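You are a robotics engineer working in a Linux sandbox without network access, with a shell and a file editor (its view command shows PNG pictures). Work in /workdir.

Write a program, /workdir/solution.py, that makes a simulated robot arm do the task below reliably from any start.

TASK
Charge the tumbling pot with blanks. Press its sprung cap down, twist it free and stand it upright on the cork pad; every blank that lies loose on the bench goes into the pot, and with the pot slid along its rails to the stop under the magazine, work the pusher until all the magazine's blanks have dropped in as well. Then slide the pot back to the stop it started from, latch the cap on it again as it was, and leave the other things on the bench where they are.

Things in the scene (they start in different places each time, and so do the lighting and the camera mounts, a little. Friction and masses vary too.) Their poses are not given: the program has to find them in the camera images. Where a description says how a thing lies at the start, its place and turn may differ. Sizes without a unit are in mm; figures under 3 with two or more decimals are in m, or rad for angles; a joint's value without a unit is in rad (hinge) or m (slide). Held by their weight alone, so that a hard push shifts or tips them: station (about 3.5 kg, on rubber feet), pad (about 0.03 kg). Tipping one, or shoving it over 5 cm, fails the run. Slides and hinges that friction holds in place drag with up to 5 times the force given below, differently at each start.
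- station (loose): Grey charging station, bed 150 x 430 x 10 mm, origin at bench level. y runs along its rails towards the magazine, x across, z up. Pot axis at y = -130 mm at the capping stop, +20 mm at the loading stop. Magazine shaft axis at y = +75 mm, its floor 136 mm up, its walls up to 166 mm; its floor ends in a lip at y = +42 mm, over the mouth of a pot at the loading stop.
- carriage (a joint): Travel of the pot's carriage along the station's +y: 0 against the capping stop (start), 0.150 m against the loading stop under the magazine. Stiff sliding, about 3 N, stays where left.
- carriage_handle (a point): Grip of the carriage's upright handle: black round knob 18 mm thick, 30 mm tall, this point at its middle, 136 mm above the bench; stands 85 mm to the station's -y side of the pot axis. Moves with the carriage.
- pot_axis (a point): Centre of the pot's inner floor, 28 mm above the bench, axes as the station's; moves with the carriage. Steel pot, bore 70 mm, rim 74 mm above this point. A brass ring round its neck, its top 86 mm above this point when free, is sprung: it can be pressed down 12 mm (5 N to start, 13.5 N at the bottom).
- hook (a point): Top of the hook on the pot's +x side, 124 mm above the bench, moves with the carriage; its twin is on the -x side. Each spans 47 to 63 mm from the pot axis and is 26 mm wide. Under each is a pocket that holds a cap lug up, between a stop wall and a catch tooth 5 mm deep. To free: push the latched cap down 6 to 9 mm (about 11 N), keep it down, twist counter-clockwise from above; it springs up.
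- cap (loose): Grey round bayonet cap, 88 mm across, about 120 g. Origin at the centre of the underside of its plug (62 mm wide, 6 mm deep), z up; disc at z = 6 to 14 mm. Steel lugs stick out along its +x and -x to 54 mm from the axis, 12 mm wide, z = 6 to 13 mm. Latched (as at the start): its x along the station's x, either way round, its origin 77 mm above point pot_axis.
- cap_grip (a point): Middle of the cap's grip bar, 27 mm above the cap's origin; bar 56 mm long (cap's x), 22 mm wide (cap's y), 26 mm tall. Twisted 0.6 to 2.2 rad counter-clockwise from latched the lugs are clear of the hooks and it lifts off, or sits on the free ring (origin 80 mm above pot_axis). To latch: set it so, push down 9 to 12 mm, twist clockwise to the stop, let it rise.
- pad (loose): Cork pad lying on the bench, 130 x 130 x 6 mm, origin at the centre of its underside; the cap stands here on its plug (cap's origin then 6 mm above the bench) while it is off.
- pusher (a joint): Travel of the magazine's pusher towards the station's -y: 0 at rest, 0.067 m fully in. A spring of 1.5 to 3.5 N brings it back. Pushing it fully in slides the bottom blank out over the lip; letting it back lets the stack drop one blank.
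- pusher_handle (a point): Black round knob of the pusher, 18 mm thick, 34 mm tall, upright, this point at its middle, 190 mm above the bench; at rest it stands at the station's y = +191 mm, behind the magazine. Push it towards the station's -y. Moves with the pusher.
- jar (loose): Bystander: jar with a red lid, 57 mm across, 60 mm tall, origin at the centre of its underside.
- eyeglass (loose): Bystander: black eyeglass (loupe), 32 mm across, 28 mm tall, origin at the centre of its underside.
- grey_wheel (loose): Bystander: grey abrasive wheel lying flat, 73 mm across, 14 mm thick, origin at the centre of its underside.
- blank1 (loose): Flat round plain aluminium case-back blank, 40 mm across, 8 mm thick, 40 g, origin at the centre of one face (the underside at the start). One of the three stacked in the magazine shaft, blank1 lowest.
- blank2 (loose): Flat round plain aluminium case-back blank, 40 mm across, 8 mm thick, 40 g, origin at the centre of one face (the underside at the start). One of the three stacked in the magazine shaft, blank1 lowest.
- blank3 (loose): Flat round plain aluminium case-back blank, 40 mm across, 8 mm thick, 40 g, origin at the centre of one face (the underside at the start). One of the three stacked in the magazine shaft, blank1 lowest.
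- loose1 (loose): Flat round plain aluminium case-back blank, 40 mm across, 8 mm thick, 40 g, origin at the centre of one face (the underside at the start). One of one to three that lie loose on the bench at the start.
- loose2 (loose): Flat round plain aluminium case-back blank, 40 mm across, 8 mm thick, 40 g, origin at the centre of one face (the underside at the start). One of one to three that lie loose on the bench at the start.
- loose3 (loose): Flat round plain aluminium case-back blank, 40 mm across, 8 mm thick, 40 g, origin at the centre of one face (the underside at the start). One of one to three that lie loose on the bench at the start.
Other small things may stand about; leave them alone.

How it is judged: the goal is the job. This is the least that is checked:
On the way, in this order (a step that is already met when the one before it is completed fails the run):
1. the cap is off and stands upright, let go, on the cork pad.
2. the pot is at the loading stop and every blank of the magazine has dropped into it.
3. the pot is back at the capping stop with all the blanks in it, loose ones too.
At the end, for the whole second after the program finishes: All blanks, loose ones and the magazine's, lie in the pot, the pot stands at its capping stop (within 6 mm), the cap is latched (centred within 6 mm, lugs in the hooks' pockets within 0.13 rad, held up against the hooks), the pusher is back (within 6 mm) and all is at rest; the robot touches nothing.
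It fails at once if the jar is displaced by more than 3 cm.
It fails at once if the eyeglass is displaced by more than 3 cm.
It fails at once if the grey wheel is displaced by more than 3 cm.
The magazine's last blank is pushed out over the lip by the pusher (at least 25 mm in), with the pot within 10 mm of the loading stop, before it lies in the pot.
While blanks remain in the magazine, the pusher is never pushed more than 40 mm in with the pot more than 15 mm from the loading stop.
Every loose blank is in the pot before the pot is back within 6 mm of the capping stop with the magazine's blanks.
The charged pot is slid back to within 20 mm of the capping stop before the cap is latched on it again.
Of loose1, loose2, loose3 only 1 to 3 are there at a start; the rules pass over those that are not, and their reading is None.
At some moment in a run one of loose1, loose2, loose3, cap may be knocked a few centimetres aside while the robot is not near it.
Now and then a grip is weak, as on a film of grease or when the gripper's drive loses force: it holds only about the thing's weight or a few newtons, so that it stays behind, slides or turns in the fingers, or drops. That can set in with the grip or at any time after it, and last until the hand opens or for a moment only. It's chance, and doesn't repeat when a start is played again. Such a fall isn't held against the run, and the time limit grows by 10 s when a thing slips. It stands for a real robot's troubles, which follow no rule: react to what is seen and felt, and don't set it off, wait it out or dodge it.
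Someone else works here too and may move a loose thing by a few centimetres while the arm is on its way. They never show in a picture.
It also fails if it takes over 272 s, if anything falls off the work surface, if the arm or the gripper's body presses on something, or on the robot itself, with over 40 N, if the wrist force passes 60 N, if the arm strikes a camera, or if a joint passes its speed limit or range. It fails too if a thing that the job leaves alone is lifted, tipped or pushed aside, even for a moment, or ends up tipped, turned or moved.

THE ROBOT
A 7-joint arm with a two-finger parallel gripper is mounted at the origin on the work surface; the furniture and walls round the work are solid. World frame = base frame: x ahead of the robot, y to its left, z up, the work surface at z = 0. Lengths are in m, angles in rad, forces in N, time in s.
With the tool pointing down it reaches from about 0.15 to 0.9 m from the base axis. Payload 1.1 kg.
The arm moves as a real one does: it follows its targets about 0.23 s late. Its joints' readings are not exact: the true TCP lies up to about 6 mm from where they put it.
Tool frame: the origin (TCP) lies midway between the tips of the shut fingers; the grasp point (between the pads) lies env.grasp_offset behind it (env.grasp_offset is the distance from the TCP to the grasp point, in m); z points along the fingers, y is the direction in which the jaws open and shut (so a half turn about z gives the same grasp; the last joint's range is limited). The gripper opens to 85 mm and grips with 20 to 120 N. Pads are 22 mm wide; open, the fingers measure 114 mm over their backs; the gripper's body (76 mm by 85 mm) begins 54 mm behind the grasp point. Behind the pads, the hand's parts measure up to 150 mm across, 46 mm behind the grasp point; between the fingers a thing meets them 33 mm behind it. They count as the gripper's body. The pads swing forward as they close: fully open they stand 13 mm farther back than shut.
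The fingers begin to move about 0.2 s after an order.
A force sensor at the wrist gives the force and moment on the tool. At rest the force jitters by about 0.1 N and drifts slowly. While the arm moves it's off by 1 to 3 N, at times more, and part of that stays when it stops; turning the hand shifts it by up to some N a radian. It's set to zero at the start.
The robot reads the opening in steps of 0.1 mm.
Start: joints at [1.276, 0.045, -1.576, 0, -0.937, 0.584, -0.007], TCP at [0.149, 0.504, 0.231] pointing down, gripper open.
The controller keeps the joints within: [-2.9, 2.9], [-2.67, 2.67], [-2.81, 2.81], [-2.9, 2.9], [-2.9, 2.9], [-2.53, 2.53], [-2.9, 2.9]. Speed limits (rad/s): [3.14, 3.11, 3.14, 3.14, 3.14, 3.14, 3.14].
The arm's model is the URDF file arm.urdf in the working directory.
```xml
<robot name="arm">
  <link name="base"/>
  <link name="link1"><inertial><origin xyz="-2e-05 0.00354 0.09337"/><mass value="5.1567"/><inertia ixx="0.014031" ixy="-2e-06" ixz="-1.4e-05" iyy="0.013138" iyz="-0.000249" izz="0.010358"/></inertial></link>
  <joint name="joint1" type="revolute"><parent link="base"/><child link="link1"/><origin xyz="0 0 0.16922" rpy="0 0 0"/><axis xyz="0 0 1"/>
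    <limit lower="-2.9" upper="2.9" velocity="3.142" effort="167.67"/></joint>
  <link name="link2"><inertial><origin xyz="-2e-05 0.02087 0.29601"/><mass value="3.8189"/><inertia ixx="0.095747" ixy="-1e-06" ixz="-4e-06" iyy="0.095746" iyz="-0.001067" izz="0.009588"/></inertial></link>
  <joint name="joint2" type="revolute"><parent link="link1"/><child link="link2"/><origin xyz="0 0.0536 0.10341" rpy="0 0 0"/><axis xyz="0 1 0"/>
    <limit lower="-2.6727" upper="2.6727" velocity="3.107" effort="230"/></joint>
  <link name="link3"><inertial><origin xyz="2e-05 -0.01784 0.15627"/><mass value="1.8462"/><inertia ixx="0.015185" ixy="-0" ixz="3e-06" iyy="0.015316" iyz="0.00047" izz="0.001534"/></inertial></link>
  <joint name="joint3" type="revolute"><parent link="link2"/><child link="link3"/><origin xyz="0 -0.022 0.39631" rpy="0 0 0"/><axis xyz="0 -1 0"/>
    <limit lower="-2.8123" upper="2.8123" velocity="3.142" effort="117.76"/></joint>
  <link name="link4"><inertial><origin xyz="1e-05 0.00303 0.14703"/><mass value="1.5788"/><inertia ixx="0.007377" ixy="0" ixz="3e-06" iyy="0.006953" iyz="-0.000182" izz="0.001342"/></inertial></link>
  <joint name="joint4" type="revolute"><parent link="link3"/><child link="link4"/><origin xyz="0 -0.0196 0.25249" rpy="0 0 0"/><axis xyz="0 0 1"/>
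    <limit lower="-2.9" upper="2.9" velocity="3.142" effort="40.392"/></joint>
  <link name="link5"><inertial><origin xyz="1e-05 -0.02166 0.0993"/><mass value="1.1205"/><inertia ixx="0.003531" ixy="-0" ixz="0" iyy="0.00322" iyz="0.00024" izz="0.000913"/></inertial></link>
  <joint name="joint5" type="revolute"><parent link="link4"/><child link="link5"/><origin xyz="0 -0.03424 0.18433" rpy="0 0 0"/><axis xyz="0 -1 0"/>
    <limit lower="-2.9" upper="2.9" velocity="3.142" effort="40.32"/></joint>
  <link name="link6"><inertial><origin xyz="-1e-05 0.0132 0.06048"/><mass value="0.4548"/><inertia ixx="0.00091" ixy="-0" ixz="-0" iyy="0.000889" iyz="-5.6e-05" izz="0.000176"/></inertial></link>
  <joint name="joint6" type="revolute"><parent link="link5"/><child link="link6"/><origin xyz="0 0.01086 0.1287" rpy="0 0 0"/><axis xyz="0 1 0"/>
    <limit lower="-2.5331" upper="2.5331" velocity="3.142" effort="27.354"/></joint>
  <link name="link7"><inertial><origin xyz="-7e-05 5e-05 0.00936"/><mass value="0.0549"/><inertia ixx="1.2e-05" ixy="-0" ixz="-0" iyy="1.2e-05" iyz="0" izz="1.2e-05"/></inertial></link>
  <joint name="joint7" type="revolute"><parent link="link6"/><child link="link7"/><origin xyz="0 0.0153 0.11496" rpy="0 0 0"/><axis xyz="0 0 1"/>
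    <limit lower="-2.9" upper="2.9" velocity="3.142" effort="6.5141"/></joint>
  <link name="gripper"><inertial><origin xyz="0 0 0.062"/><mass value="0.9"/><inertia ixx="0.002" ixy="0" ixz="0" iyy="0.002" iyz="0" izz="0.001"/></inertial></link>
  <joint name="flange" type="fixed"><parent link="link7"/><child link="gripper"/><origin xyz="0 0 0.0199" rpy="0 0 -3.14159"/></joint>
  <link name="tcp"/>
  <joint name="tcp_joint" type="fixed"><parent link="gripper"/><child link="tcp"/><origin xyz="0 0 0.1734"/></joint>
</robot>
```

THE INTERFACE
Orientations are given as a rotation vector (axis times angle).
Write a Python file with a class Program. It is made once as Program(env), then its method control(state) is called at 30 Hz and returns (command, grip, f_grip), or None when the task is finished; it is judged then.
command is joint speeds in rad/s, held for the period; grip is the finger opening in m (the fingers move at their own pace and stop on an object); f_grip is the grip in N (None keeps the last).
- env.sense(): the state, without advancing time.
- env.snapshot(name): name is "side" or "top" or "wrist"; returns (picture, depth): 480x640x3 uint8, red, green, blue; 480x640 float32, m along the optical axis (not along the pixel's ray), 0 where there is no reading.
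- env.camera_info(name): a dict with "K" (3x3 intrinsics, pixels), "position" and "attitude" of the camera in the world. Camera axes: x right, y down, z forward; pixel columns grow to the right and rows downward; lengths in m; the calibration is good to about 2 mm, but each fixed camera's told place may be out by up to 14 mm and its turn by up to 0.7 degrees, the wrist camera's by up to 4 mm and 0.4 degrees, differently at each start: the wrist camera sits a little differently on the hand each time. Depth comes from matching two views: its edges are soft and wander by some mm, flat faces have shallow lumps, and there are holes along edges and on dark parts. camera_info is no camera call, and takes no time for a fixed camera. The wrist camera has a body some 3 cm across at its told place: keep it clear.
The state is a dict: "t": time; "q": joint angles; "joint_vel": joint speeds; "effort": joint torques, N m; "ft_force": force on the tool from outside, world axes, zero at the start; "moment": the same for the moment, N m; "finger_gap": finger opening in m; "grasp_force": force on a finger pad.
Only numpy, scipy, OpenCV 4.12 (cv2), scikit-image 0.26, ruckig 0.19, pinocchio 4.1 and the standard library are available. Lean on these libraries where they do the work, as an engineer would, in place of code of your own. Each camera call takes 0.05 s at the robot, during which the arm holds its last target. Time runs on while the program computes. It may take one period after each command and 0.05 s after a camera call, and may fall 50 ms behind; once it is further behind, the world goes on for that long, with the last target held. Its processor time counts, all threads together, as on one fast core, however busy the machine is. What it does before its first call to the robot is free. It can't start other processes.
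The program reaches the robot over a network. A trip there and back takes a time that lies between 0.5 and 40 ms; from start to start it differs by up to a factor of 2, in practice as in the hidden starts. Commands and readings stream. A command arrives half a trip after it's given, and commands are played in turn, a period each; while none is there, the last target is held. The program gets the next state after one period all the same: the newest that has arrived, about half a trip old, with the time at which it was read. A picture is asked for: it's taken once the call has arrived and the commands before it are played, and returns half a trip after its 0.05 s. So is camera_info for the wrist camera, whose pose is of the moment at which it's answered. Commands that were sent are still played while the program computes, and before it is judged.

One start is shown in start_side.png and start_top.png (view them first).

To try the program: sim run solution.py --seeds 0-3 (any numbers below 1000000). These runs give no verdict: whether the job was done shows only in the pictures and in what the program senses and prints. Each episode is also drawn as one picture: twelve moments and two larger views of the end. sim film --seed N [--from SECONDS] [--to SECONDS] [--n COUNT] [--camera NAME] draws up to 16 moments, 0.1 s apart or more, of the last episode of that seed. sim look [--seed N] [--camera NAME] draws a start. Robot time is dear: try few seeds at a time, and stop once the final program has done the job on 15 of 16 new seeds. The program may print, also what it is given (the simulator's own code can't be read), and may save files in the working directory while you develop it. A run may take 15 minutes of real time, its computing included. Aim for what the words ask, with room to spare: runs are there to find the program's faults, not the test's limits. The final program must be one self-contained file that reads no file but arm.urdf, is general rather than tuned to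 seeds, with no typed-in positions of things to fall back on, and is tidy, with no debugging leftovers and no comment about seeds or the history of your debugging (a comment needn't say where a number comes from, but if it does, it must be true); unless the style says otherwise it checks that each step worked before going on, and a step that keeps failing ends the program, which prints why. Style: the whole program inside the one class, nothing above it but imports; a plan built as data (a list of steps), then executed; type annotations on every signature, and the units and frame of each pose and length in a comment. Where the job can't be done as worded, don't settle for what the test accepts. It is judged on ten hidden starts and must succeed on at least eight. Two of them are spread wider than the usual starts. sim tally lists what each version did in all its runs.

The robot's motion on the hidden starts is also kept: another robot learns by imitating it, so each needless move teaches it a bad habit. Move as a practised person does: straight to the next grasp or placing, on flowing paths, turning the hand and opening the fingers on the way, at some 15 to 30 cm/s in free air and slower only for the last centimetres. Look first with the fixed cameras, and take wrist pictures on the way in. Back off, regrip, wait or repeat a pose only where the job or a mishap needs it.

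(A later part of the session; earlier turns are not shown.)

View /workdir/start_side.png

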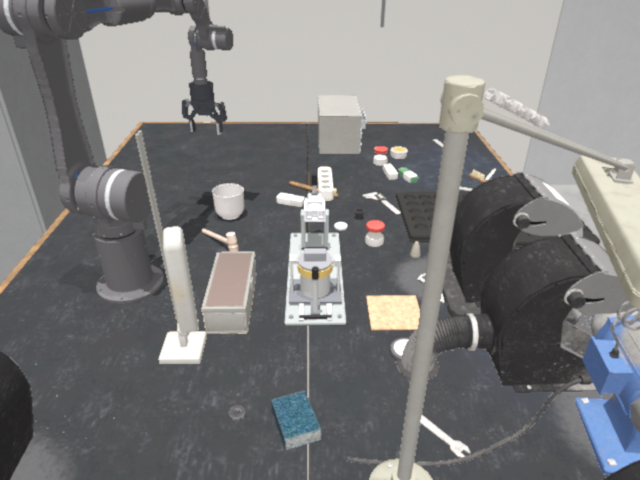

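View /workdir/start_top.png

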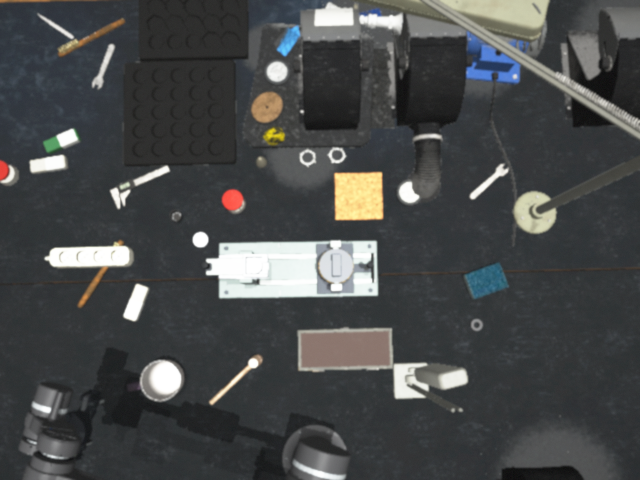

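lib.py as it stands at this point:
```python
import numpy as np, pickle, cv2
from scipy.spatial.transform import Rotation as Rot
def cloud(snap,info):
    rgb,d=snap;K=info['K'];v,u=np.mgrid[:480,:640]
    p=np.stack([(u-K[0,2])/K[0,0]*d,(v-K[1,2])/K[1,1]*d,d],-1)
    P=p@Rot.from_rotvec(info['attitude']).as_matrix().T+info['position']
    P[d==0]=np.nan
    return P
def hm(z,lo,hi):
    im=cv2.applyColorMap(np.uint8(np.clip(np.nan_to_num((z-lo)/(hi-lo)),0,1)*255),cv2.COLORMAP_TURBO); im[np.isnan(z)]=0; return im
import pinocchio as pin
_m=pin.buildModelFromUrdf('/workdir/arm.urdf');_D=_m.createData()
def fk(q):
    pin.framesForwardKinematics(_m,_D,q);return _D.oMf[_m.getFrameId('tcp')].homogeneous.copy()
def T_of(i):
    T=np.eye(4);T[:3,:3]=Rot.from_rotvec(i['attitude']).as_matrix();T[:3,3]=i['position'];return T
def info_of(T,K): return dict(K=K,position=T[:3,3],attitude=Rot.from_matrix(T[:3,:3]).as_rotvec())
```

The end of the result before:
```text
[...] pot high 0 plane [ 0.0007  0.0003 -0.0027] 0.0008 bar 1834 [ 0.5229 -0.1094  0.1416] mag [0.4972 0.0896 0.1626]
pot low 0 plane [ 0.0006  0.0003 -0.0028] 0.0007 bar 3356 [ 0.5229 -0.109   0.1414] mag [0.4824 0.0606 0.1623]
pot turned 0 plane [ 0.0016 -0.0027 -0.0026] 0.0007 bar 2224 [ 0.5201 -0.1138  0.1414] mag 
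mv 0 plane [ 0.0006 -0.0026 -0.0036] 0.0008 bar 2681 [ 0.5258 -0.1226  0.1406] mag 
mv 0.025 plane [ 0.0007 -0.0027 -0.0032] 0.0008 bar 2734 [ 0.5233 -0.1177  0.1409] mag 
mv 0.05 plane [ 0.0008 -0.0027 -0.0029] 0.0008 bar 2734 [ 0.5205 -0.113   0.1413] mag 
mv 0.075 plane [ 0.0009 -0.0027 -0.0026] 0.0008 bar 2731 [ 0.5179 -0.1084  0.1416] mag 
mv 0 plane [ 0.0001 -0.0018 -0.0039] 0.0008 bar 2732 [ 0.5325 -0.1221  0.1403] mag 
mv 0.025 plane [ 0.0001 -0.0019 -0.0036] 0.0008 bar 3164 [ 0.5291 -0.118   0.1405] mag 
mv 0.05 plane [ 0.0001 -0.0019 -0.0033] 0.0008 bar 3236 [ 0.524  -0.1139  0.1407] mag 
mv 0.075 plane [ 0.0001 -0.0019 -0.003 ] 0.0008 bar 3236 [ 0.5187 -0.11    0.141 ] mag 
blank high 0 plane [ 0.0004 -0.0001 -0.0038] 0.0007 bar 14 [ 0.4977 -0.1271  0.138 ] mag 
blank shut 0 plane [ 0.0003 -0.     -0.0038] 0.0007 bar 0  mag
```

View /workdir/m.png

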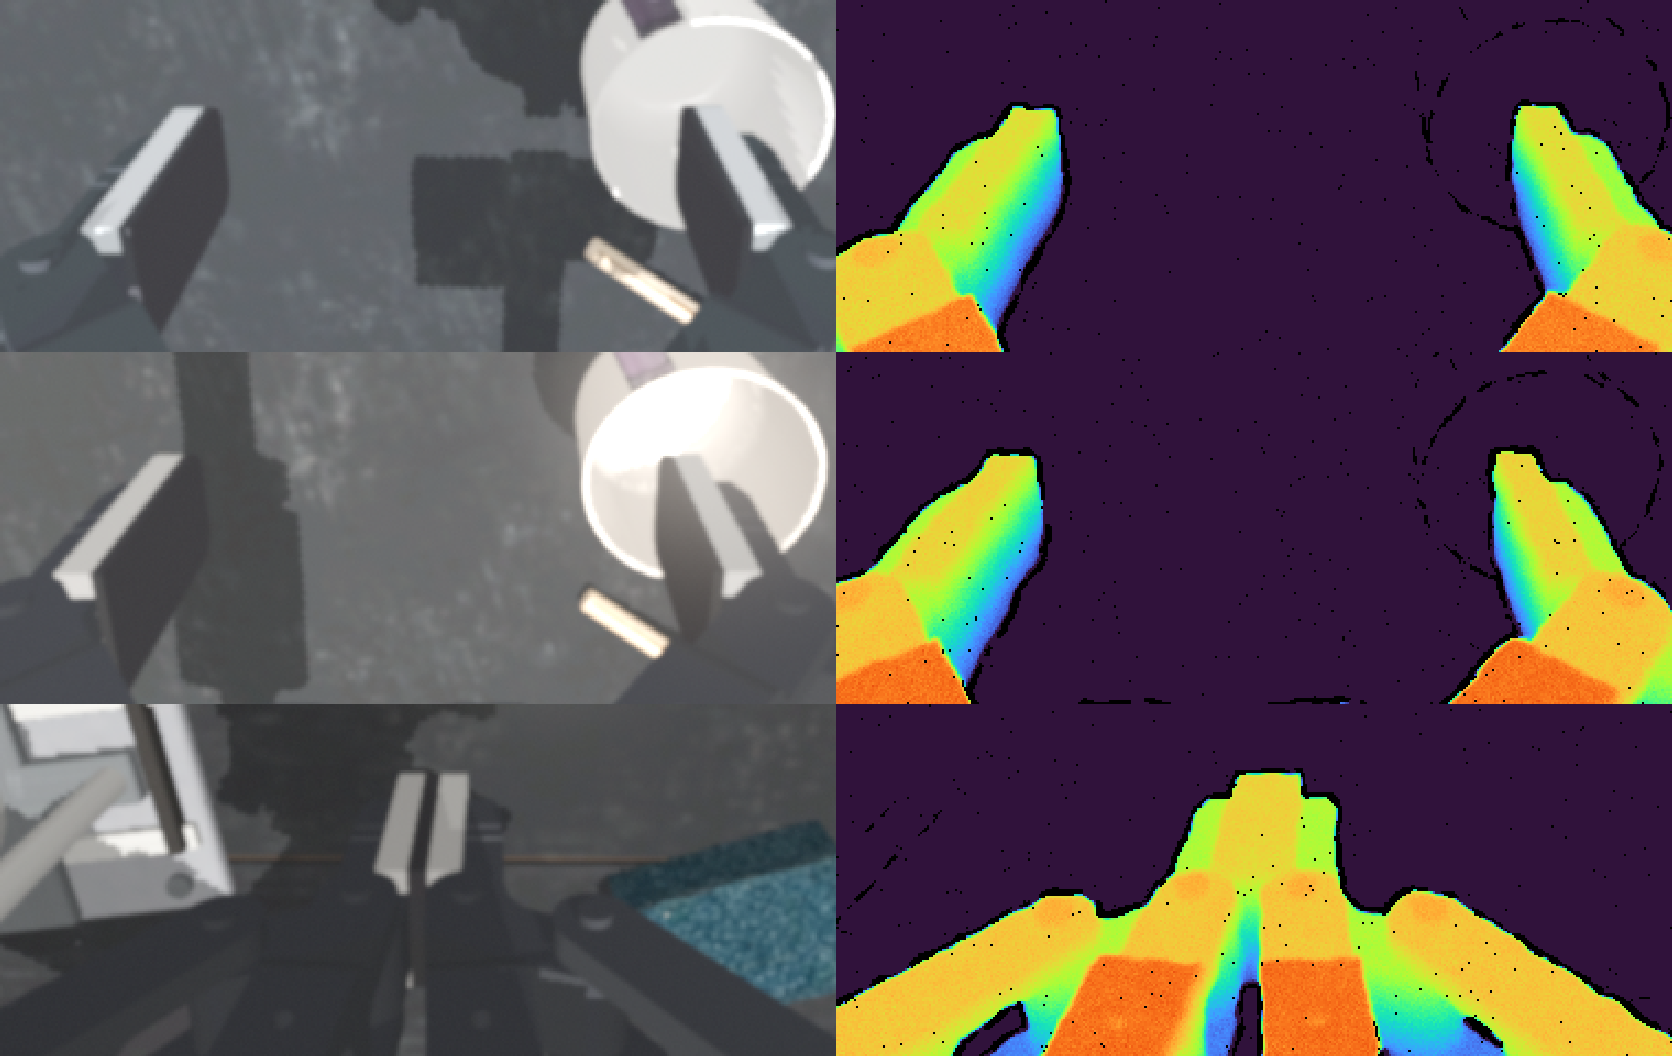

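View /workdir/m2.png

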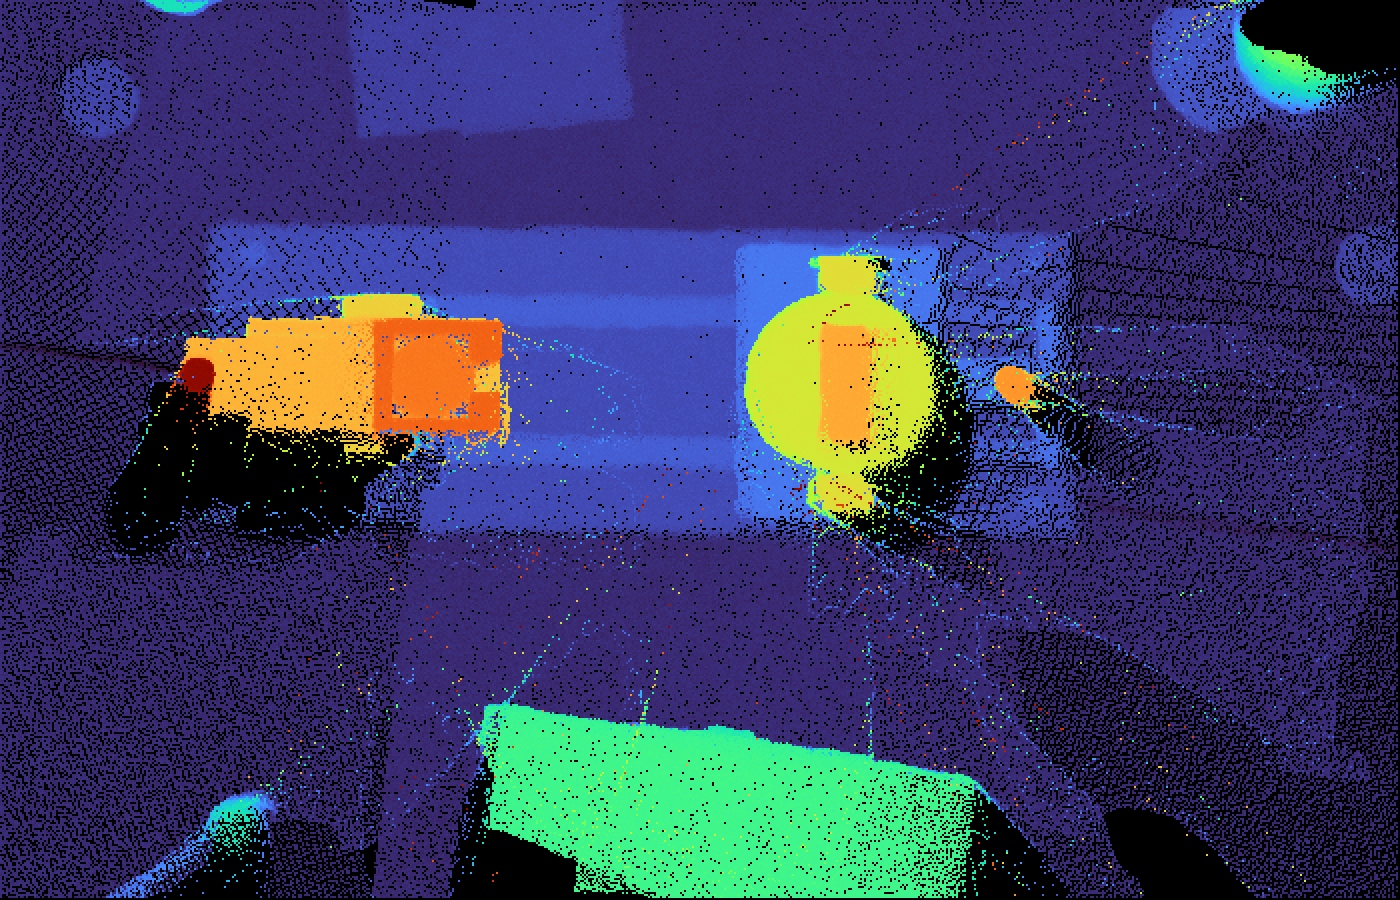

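```bash
cd /workdir; cat > a2.py <<'E'
from lib import *
np.set_printoptions(precision=2,suppress=True,linewidth=160)
d=pickle.load(open('data/probe2.pkl','rb'));K=d['info']['K']
X=np.linalg.inv(fk(d['q0']))@T_of(d['info'])
out=[]
for name,im in [('s0',pickle.load(open('data/s0.pkl','rb'))['wrist'][0]),('s1',pickle.load(open('data/s1.pkl','rb'))['wrist'][0]),('s1b',d['snaps'][0][1]),('s1c',d['snaps'][1][1]),('shut',d['snaps'][-1][1])]:
    P=cloud(im,info_of(X,K)).reshape(-1,3)*1000;P=P[P[:,2]<10]
    img=np.full((500,900),np.nan);u=np.int32(P[:,1]*5+450);v=np.int32(-P[:,2]*4+40);ok=(u>=0)&(u<899)&(v>=0)&(v<499)
    for a in(0,1):
      for b in(0,1): np.fmax.at(img,(v[ok]+a,u[ok]+b),P[ok,0])
    out.append(hm(img,-15,40))
    for sg in(-1,1):
        f=P[(P[:,1]*sg>30)&(P[:,1]*sg<55)&(abs(P[:,0])<6)&(P[:,2]>-42)&(P[:,2]<-22)]
        y=np.median(f[:,1]) if len(f) else 0
        g=P[(abs(P[:,1]-y-sg*3.5)<1.5)&(P[:,0]>5)&(P[:,2]>-42)&(P[:,2]<-22)]
        x=np.median(g[:,0])
        h=P[(abs(P[:,1]-y-sg*3.5)<2)&(abs(P[:,0]-x)<2)&(P[:,2]>-42)]
        print(name,sg,len(f),'y',y.round(2) if len(f) else 0,f[:,1].std().round(2),'x',len(g),x.round(2),g[:,0].std().round(2),'tip',np.percentile(h[:,2],[98,99.5]))
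    h=np.histogram(P[:,0],np.arange(8,42,.5))[0];print(h)
cv2.imwrite('m.png',np.vstack([np.hstack(out[:2]),np.hstack(out[3:])]))
for tag,im,t0,st in d['snaps']:
    if tag=='mv':continue
    P=cloud(im,info_of(fk(st['q'])@X,K)).reshape(-1,3)*1000;P=P[P[:,2]<212];P[:,2]+=2.7
    r=[]
    for n,c,z in [('knob',(534,-193),151),('push',(480,208),207),('blank',(602,287),8),('blank',(620,-360),8),('blank',(520,410),8),('stack',(497,95),160),('disc',(522,-110),119)]:
        p=P[(np.hypot(*(P[:,:2]-c).T)<(55 if n=='disc' else 40))&(abs(P[:,2]-z)<2)]
        if len(p)>30: r.append((n,len(p),np.median(p,0),np.sort(cv2.minAreaRect(np.float32(p[:,:2]))[1])))
    print(tag);[print('  ',*x) for x in r]
E
python a2.py 2>&1 | grep -v -i warn
```

View /workdir/m.png

```text
  return _methods._mean(a, axis=axis, dtype=dtype,
  ret = ret.dtype.type(ret / rcount)
  ret = _var(a, axis=axis, dtype=dtype, out=out, ddof=ddof,
  arrmean = um.true_divide(arrmean, div, out=arrmean,
  ret = ret.dtype.type(ret / rcount)
s0 -1 828 y -42.83 4.22 x 258 8.9 0.34 tip [-19.3  -16.42]
s0 1 710 y 43.35 4.94 x 252 9.05 0.35 tip [-17.97 -16.84]
[1997 3569 4493 4871 4316 2135  786  400  225  147  216  414 1389 3023 3396 1770  492  226  226  200  111   18    3    0    0    0    0    0    0    0    0
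    0    0    0    0    0    0    0    0    0    0    0    0    0    0    0    0    0    0    0    0    0    0    0    0    0    0    0    0    0    0    0
    0    0    0    0    0]
s1 -1 762 y -46.46 0.31 x 259 9.83 0.38 tip [-16.34 -15.77]
s1 1 604 y 38.95 5.57 x 261 9.96 0.38 tip [-18.59 -16.43]
[ 793 1353 2533 4112 4441 4504 3390 1550  605  381  173  141  279  693 2087 3543 2945 1092  352  369  427  230   97   25    1    0    0    0    0    0    0
    0    0    0    0    0    0    0    0    0    0    0    0    0    0    0    0    0    0    0    0    0    0    0    0    0    0    0    0    0    0    0
    0    0    0    0    0]
s1b -1 755 y -46.54 0.34 x 250 9.76 0.37 tip [-18.47 -16.84]
s1b 1 577 y 38.9 5.66 x 258 9.91 0.39 tip [-18.32 -16.78]
[ 790 1359 2669 4067 4282 4545 3400 1442  655  345  174  164  252  641 1995 3611 2947 1200  408  344  364  271  113   19    2    0    0    0    0    0    0
    0    0    0    0    0    0    0    0    0    0    0    0    0    0    0    0    0    0    0    0    0    0    0    0    0    0    0    0    0    0    0
    0    0    0    0    0]
s1c -1 595 y -46.24 0.29 x 261 9.89 0.39 tip [-19.63 -16.82]
s1c 1 575 y 38.78 5.51 x 258 9.95 0.35 tip [-18.81 -17.63]
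[ 747 1288 2624 4103 4496 4528 3327 1447  627  341  164  169  257  675 2024 3490 2939 1185  408  362  367  260   93    9    0    0    0    0    0    0    0
    0    0    0    0    0    0    0    0    0    0    0    0    0    0    0    0    0    0    0    0    0    0    0    0    0    0    0    0    0    0    0
    0    0    0    0    0]
Traceback (most recent call last):
  File "/workdir/a2.py", line 18, in <module>
    print(name,sg,len(f),'y',y.round(2) if len(f) else 0,f[:,1].std().round(2),'x',len(g),x.round(2),g[:,0].std().round(2),'tip',np.percentile(h[:,2],[98,99.5]))
                                                                                                                                 ~~~~~~~~~~~~~^^^^^^^^^^^^^^^^^^
IndexError: index -1 is out of bounds for axis 0 with size 0
```

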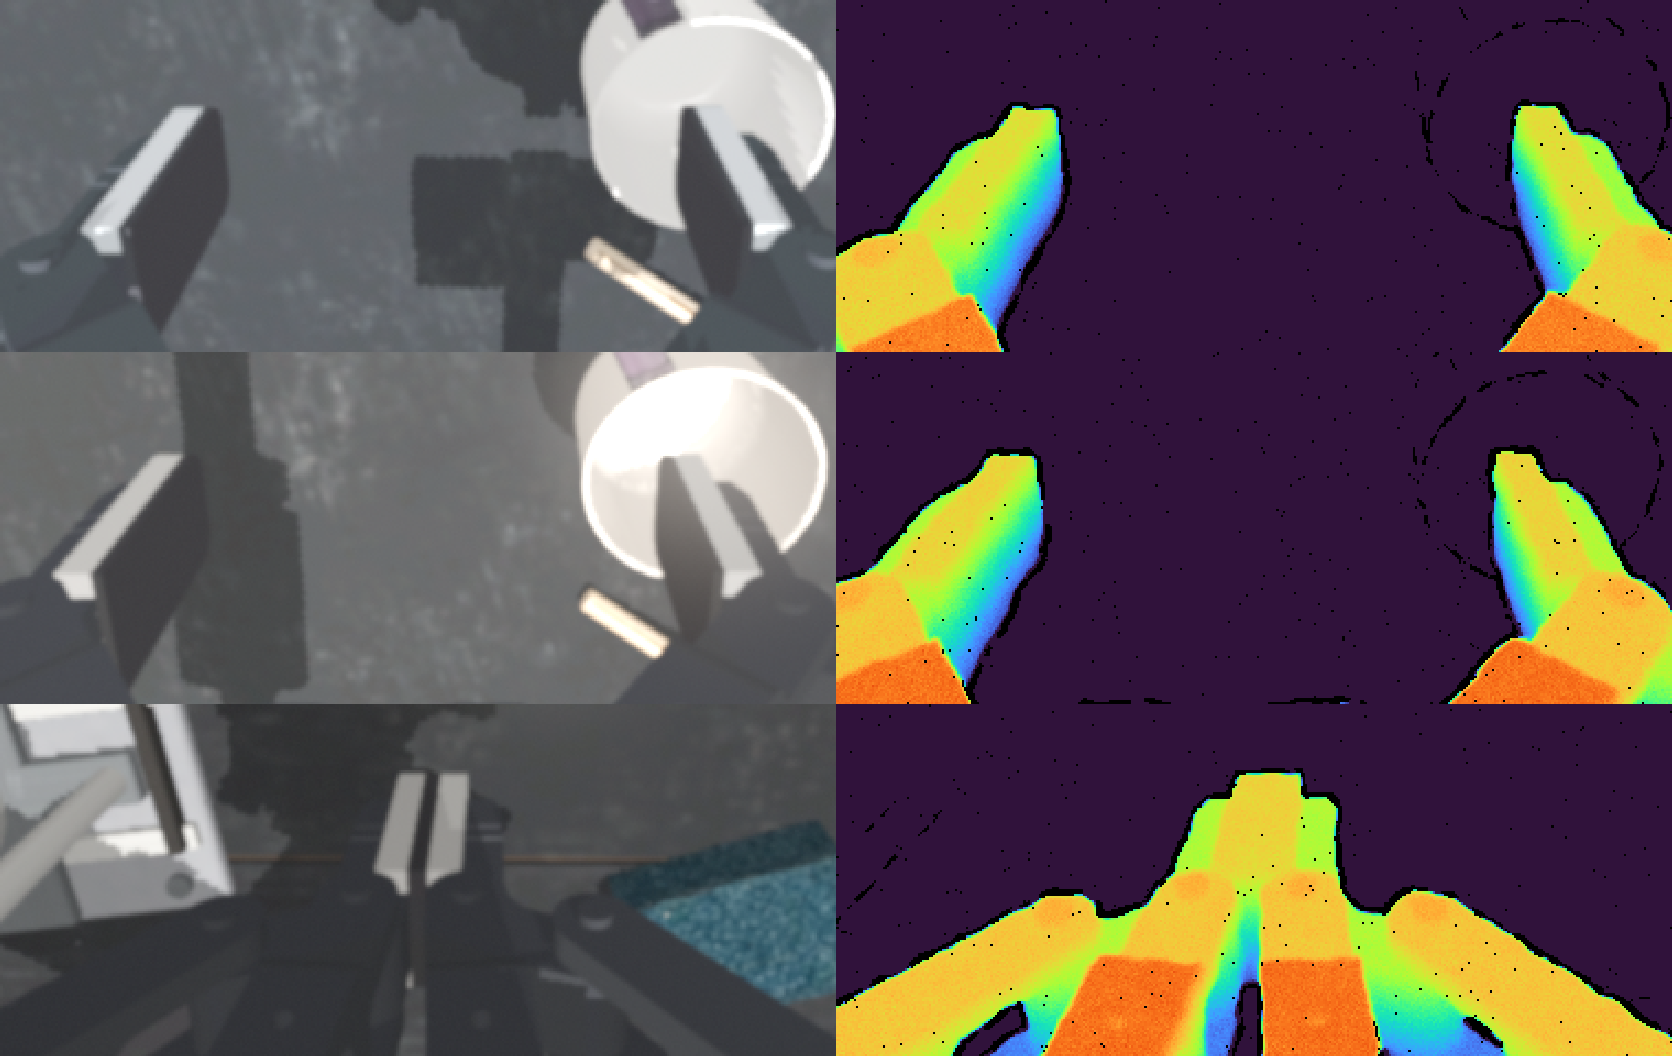

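```bash
cd /workdir; sed -i "s/    for sg in(-1,1):/    for sg in((-1,1) if name!='shut' else ()):/" a2.py; python a2.py 2>&1 | tail -48
```

View /workdir/m.png

```text
    0    0    0    0    0    0    0    0    0    0    0    0    0    0    0    0    0    0    0    0    0    0    0    0    0    0    0    0    0    0    0
    0    0    0    0    0]
s1 -1 762 y -46.46 0.31 x 259 9.83 0.38 tip [-16.34 -15.77]
s1 1 604 y 38.95 5.57 x 261 9.96 0.38 tip [-18.59 -16.43]
[ 793 1353 2533 4112 4441 4504 3390 1550  605  381  173  141  279  693 2087 3543 2945 1092  352  369  427  230   97   25    1    0    0    0    0    0    0
    0    0    0    0    0    0    0    0    0    0    0    0    0    0    0    0    0    0    0    0    0    0    0    0    0    0    0    0    0    0    0
    0    0    0    0    0]
s1b -1 755 y -46.54 0.34 x 250 9.76 0.37 tip [-18.47 -16.84]
s1b 1 577 y 38.9 5.66 x 258 9.91 0.39 tip [-18.32 -16.78]
[ 790 1359 2669 4067 4282 4545 3400 1442  655  345  174  164  252  641 1995 3611 2947 1200  408  344  364  271  113   19    2    0    0    0    0    0    0
    0    0    0    0    0    0    0    0    0    0    0    0    0    0    0    0    0    0    0    0    0    0    0    0    0    0    0    0    0    0    0
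    0    0    0    0    0]
s1c -1 595 y -46.24 0.29 x 261 9.89 0.39 tip [-19.63 -16.82]
s1c 1 575 y 38.78 5.51 x 258 9.95 0.35 tip [-18.81 -17.63]
[ 747 1288 2624 4103 4496 4528 3327 1447  627  341  164  169  257  675 2024 3490 2939 1185  408  362  367  260   93    9    0    0    0    0    0    0    0
    0    0    0    0    0    0    0    0    0    0    0    0    0    0    0    0    0    0    0    0    0    0    0    0    0    0    0    0    0    0    0
    0    0    0    0    0]
[ 887 1182 1929 3249 5105 7040 5193 2056  836  468  208  180  267  595 1835 3218 2574 1038  419  538  644  438  184   31    3    0    0    0    0    0    0
    0    0    0    0    0    0    0    0    0    0    0    0    0    0    0    0    0    0    0    0    0    0    0    0    0    0    0    0    0    0    0
    0    0    0    0    0]
start
pusher
   push 415 [480.81 209.56 207.09] [14.55 16.04]
   blank 1057 [610.61 278.16   8.07] [36.7  39.51]
   blank 881 [531.24 407.8    8.37] [37.79 40.15]
   stack 2336 [495.17  96.71 160.02] [57.35 62.61]
   disc 1224 [513.26 -73.85 118.65] [19.71 68.1 ]
pot high
   knob 293 [ 534.17 -192.59  151.04] [14.06 14.28]
   blank 1017 [ 616.98 -364.94    7.88] [38.35 39.  ]
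   stack 2960 [496.46  93.09 160.18] [57.67 67.01]
   disc 5490 [ 528.02 -103.65  119.2 ] [88.07 91.56]
pot low
   knob 629 [ 533.29 -192.52  150.75] [15.45 16.17]
   blank 674 [ 611.97 -355.33    7.75] [17.62 37.57]
   stack 347 [506.98  61.96 159.78] [11.62 55.9 ]
   disc 9786 [ 528.88 -101.27  119.05] [85.52 91.69]
pot turned
   knob 279 [ 530.42 -196.58  151.31] [14.17 15.47]
   disc 5979 [518.78 -99.68 119.3 ] [89.88 94.59]
blank high
   knob 156 [ 539.87 -194.09  149.74] [ 8.11 23.75]
   blank 1009 [ 619.05 -366.04    6.96] [35.54 37.79]
   disc 3544 [ 526.14 -131.53  118.07] [49.52 98.42]
blank shut
   knob 431 [ 536.06 -195.68  149.88] [13.95 17.52]
   blank 1158 [ 619.35 -366.27    6.87] [36.92 37.29]
   disc 1660 [ 516.49 -142.51  118.04] [28.88 80.93]
```

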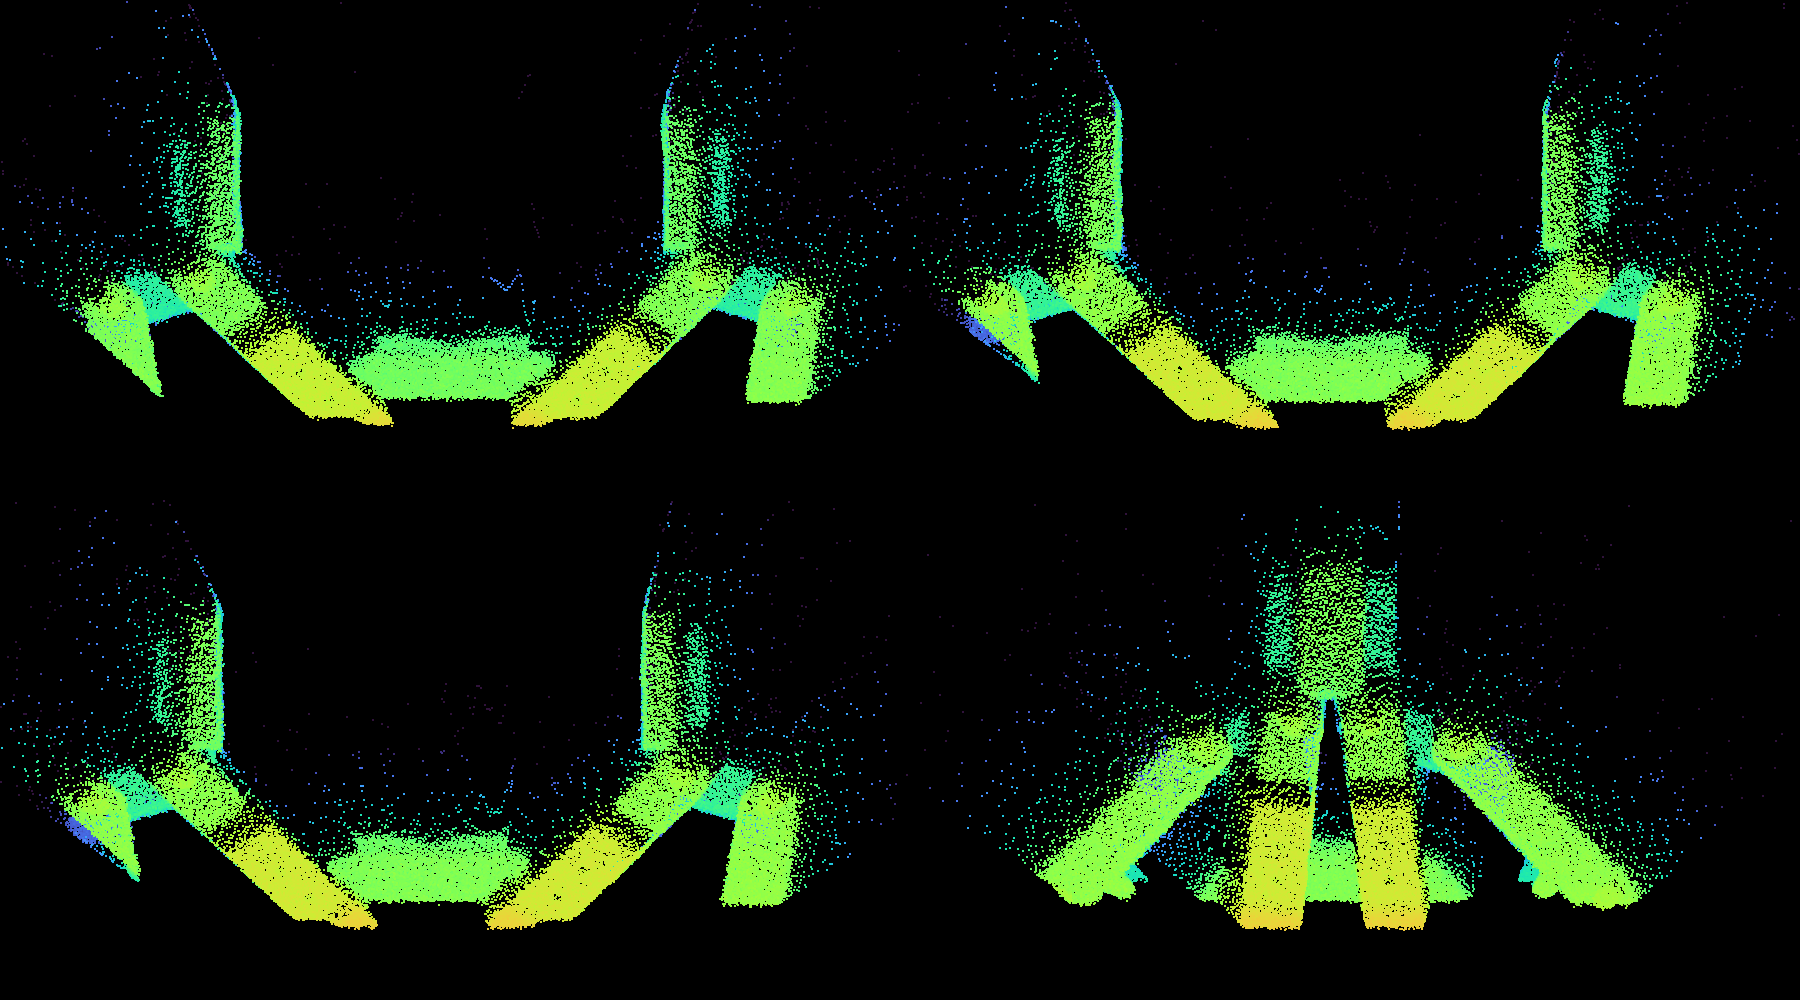

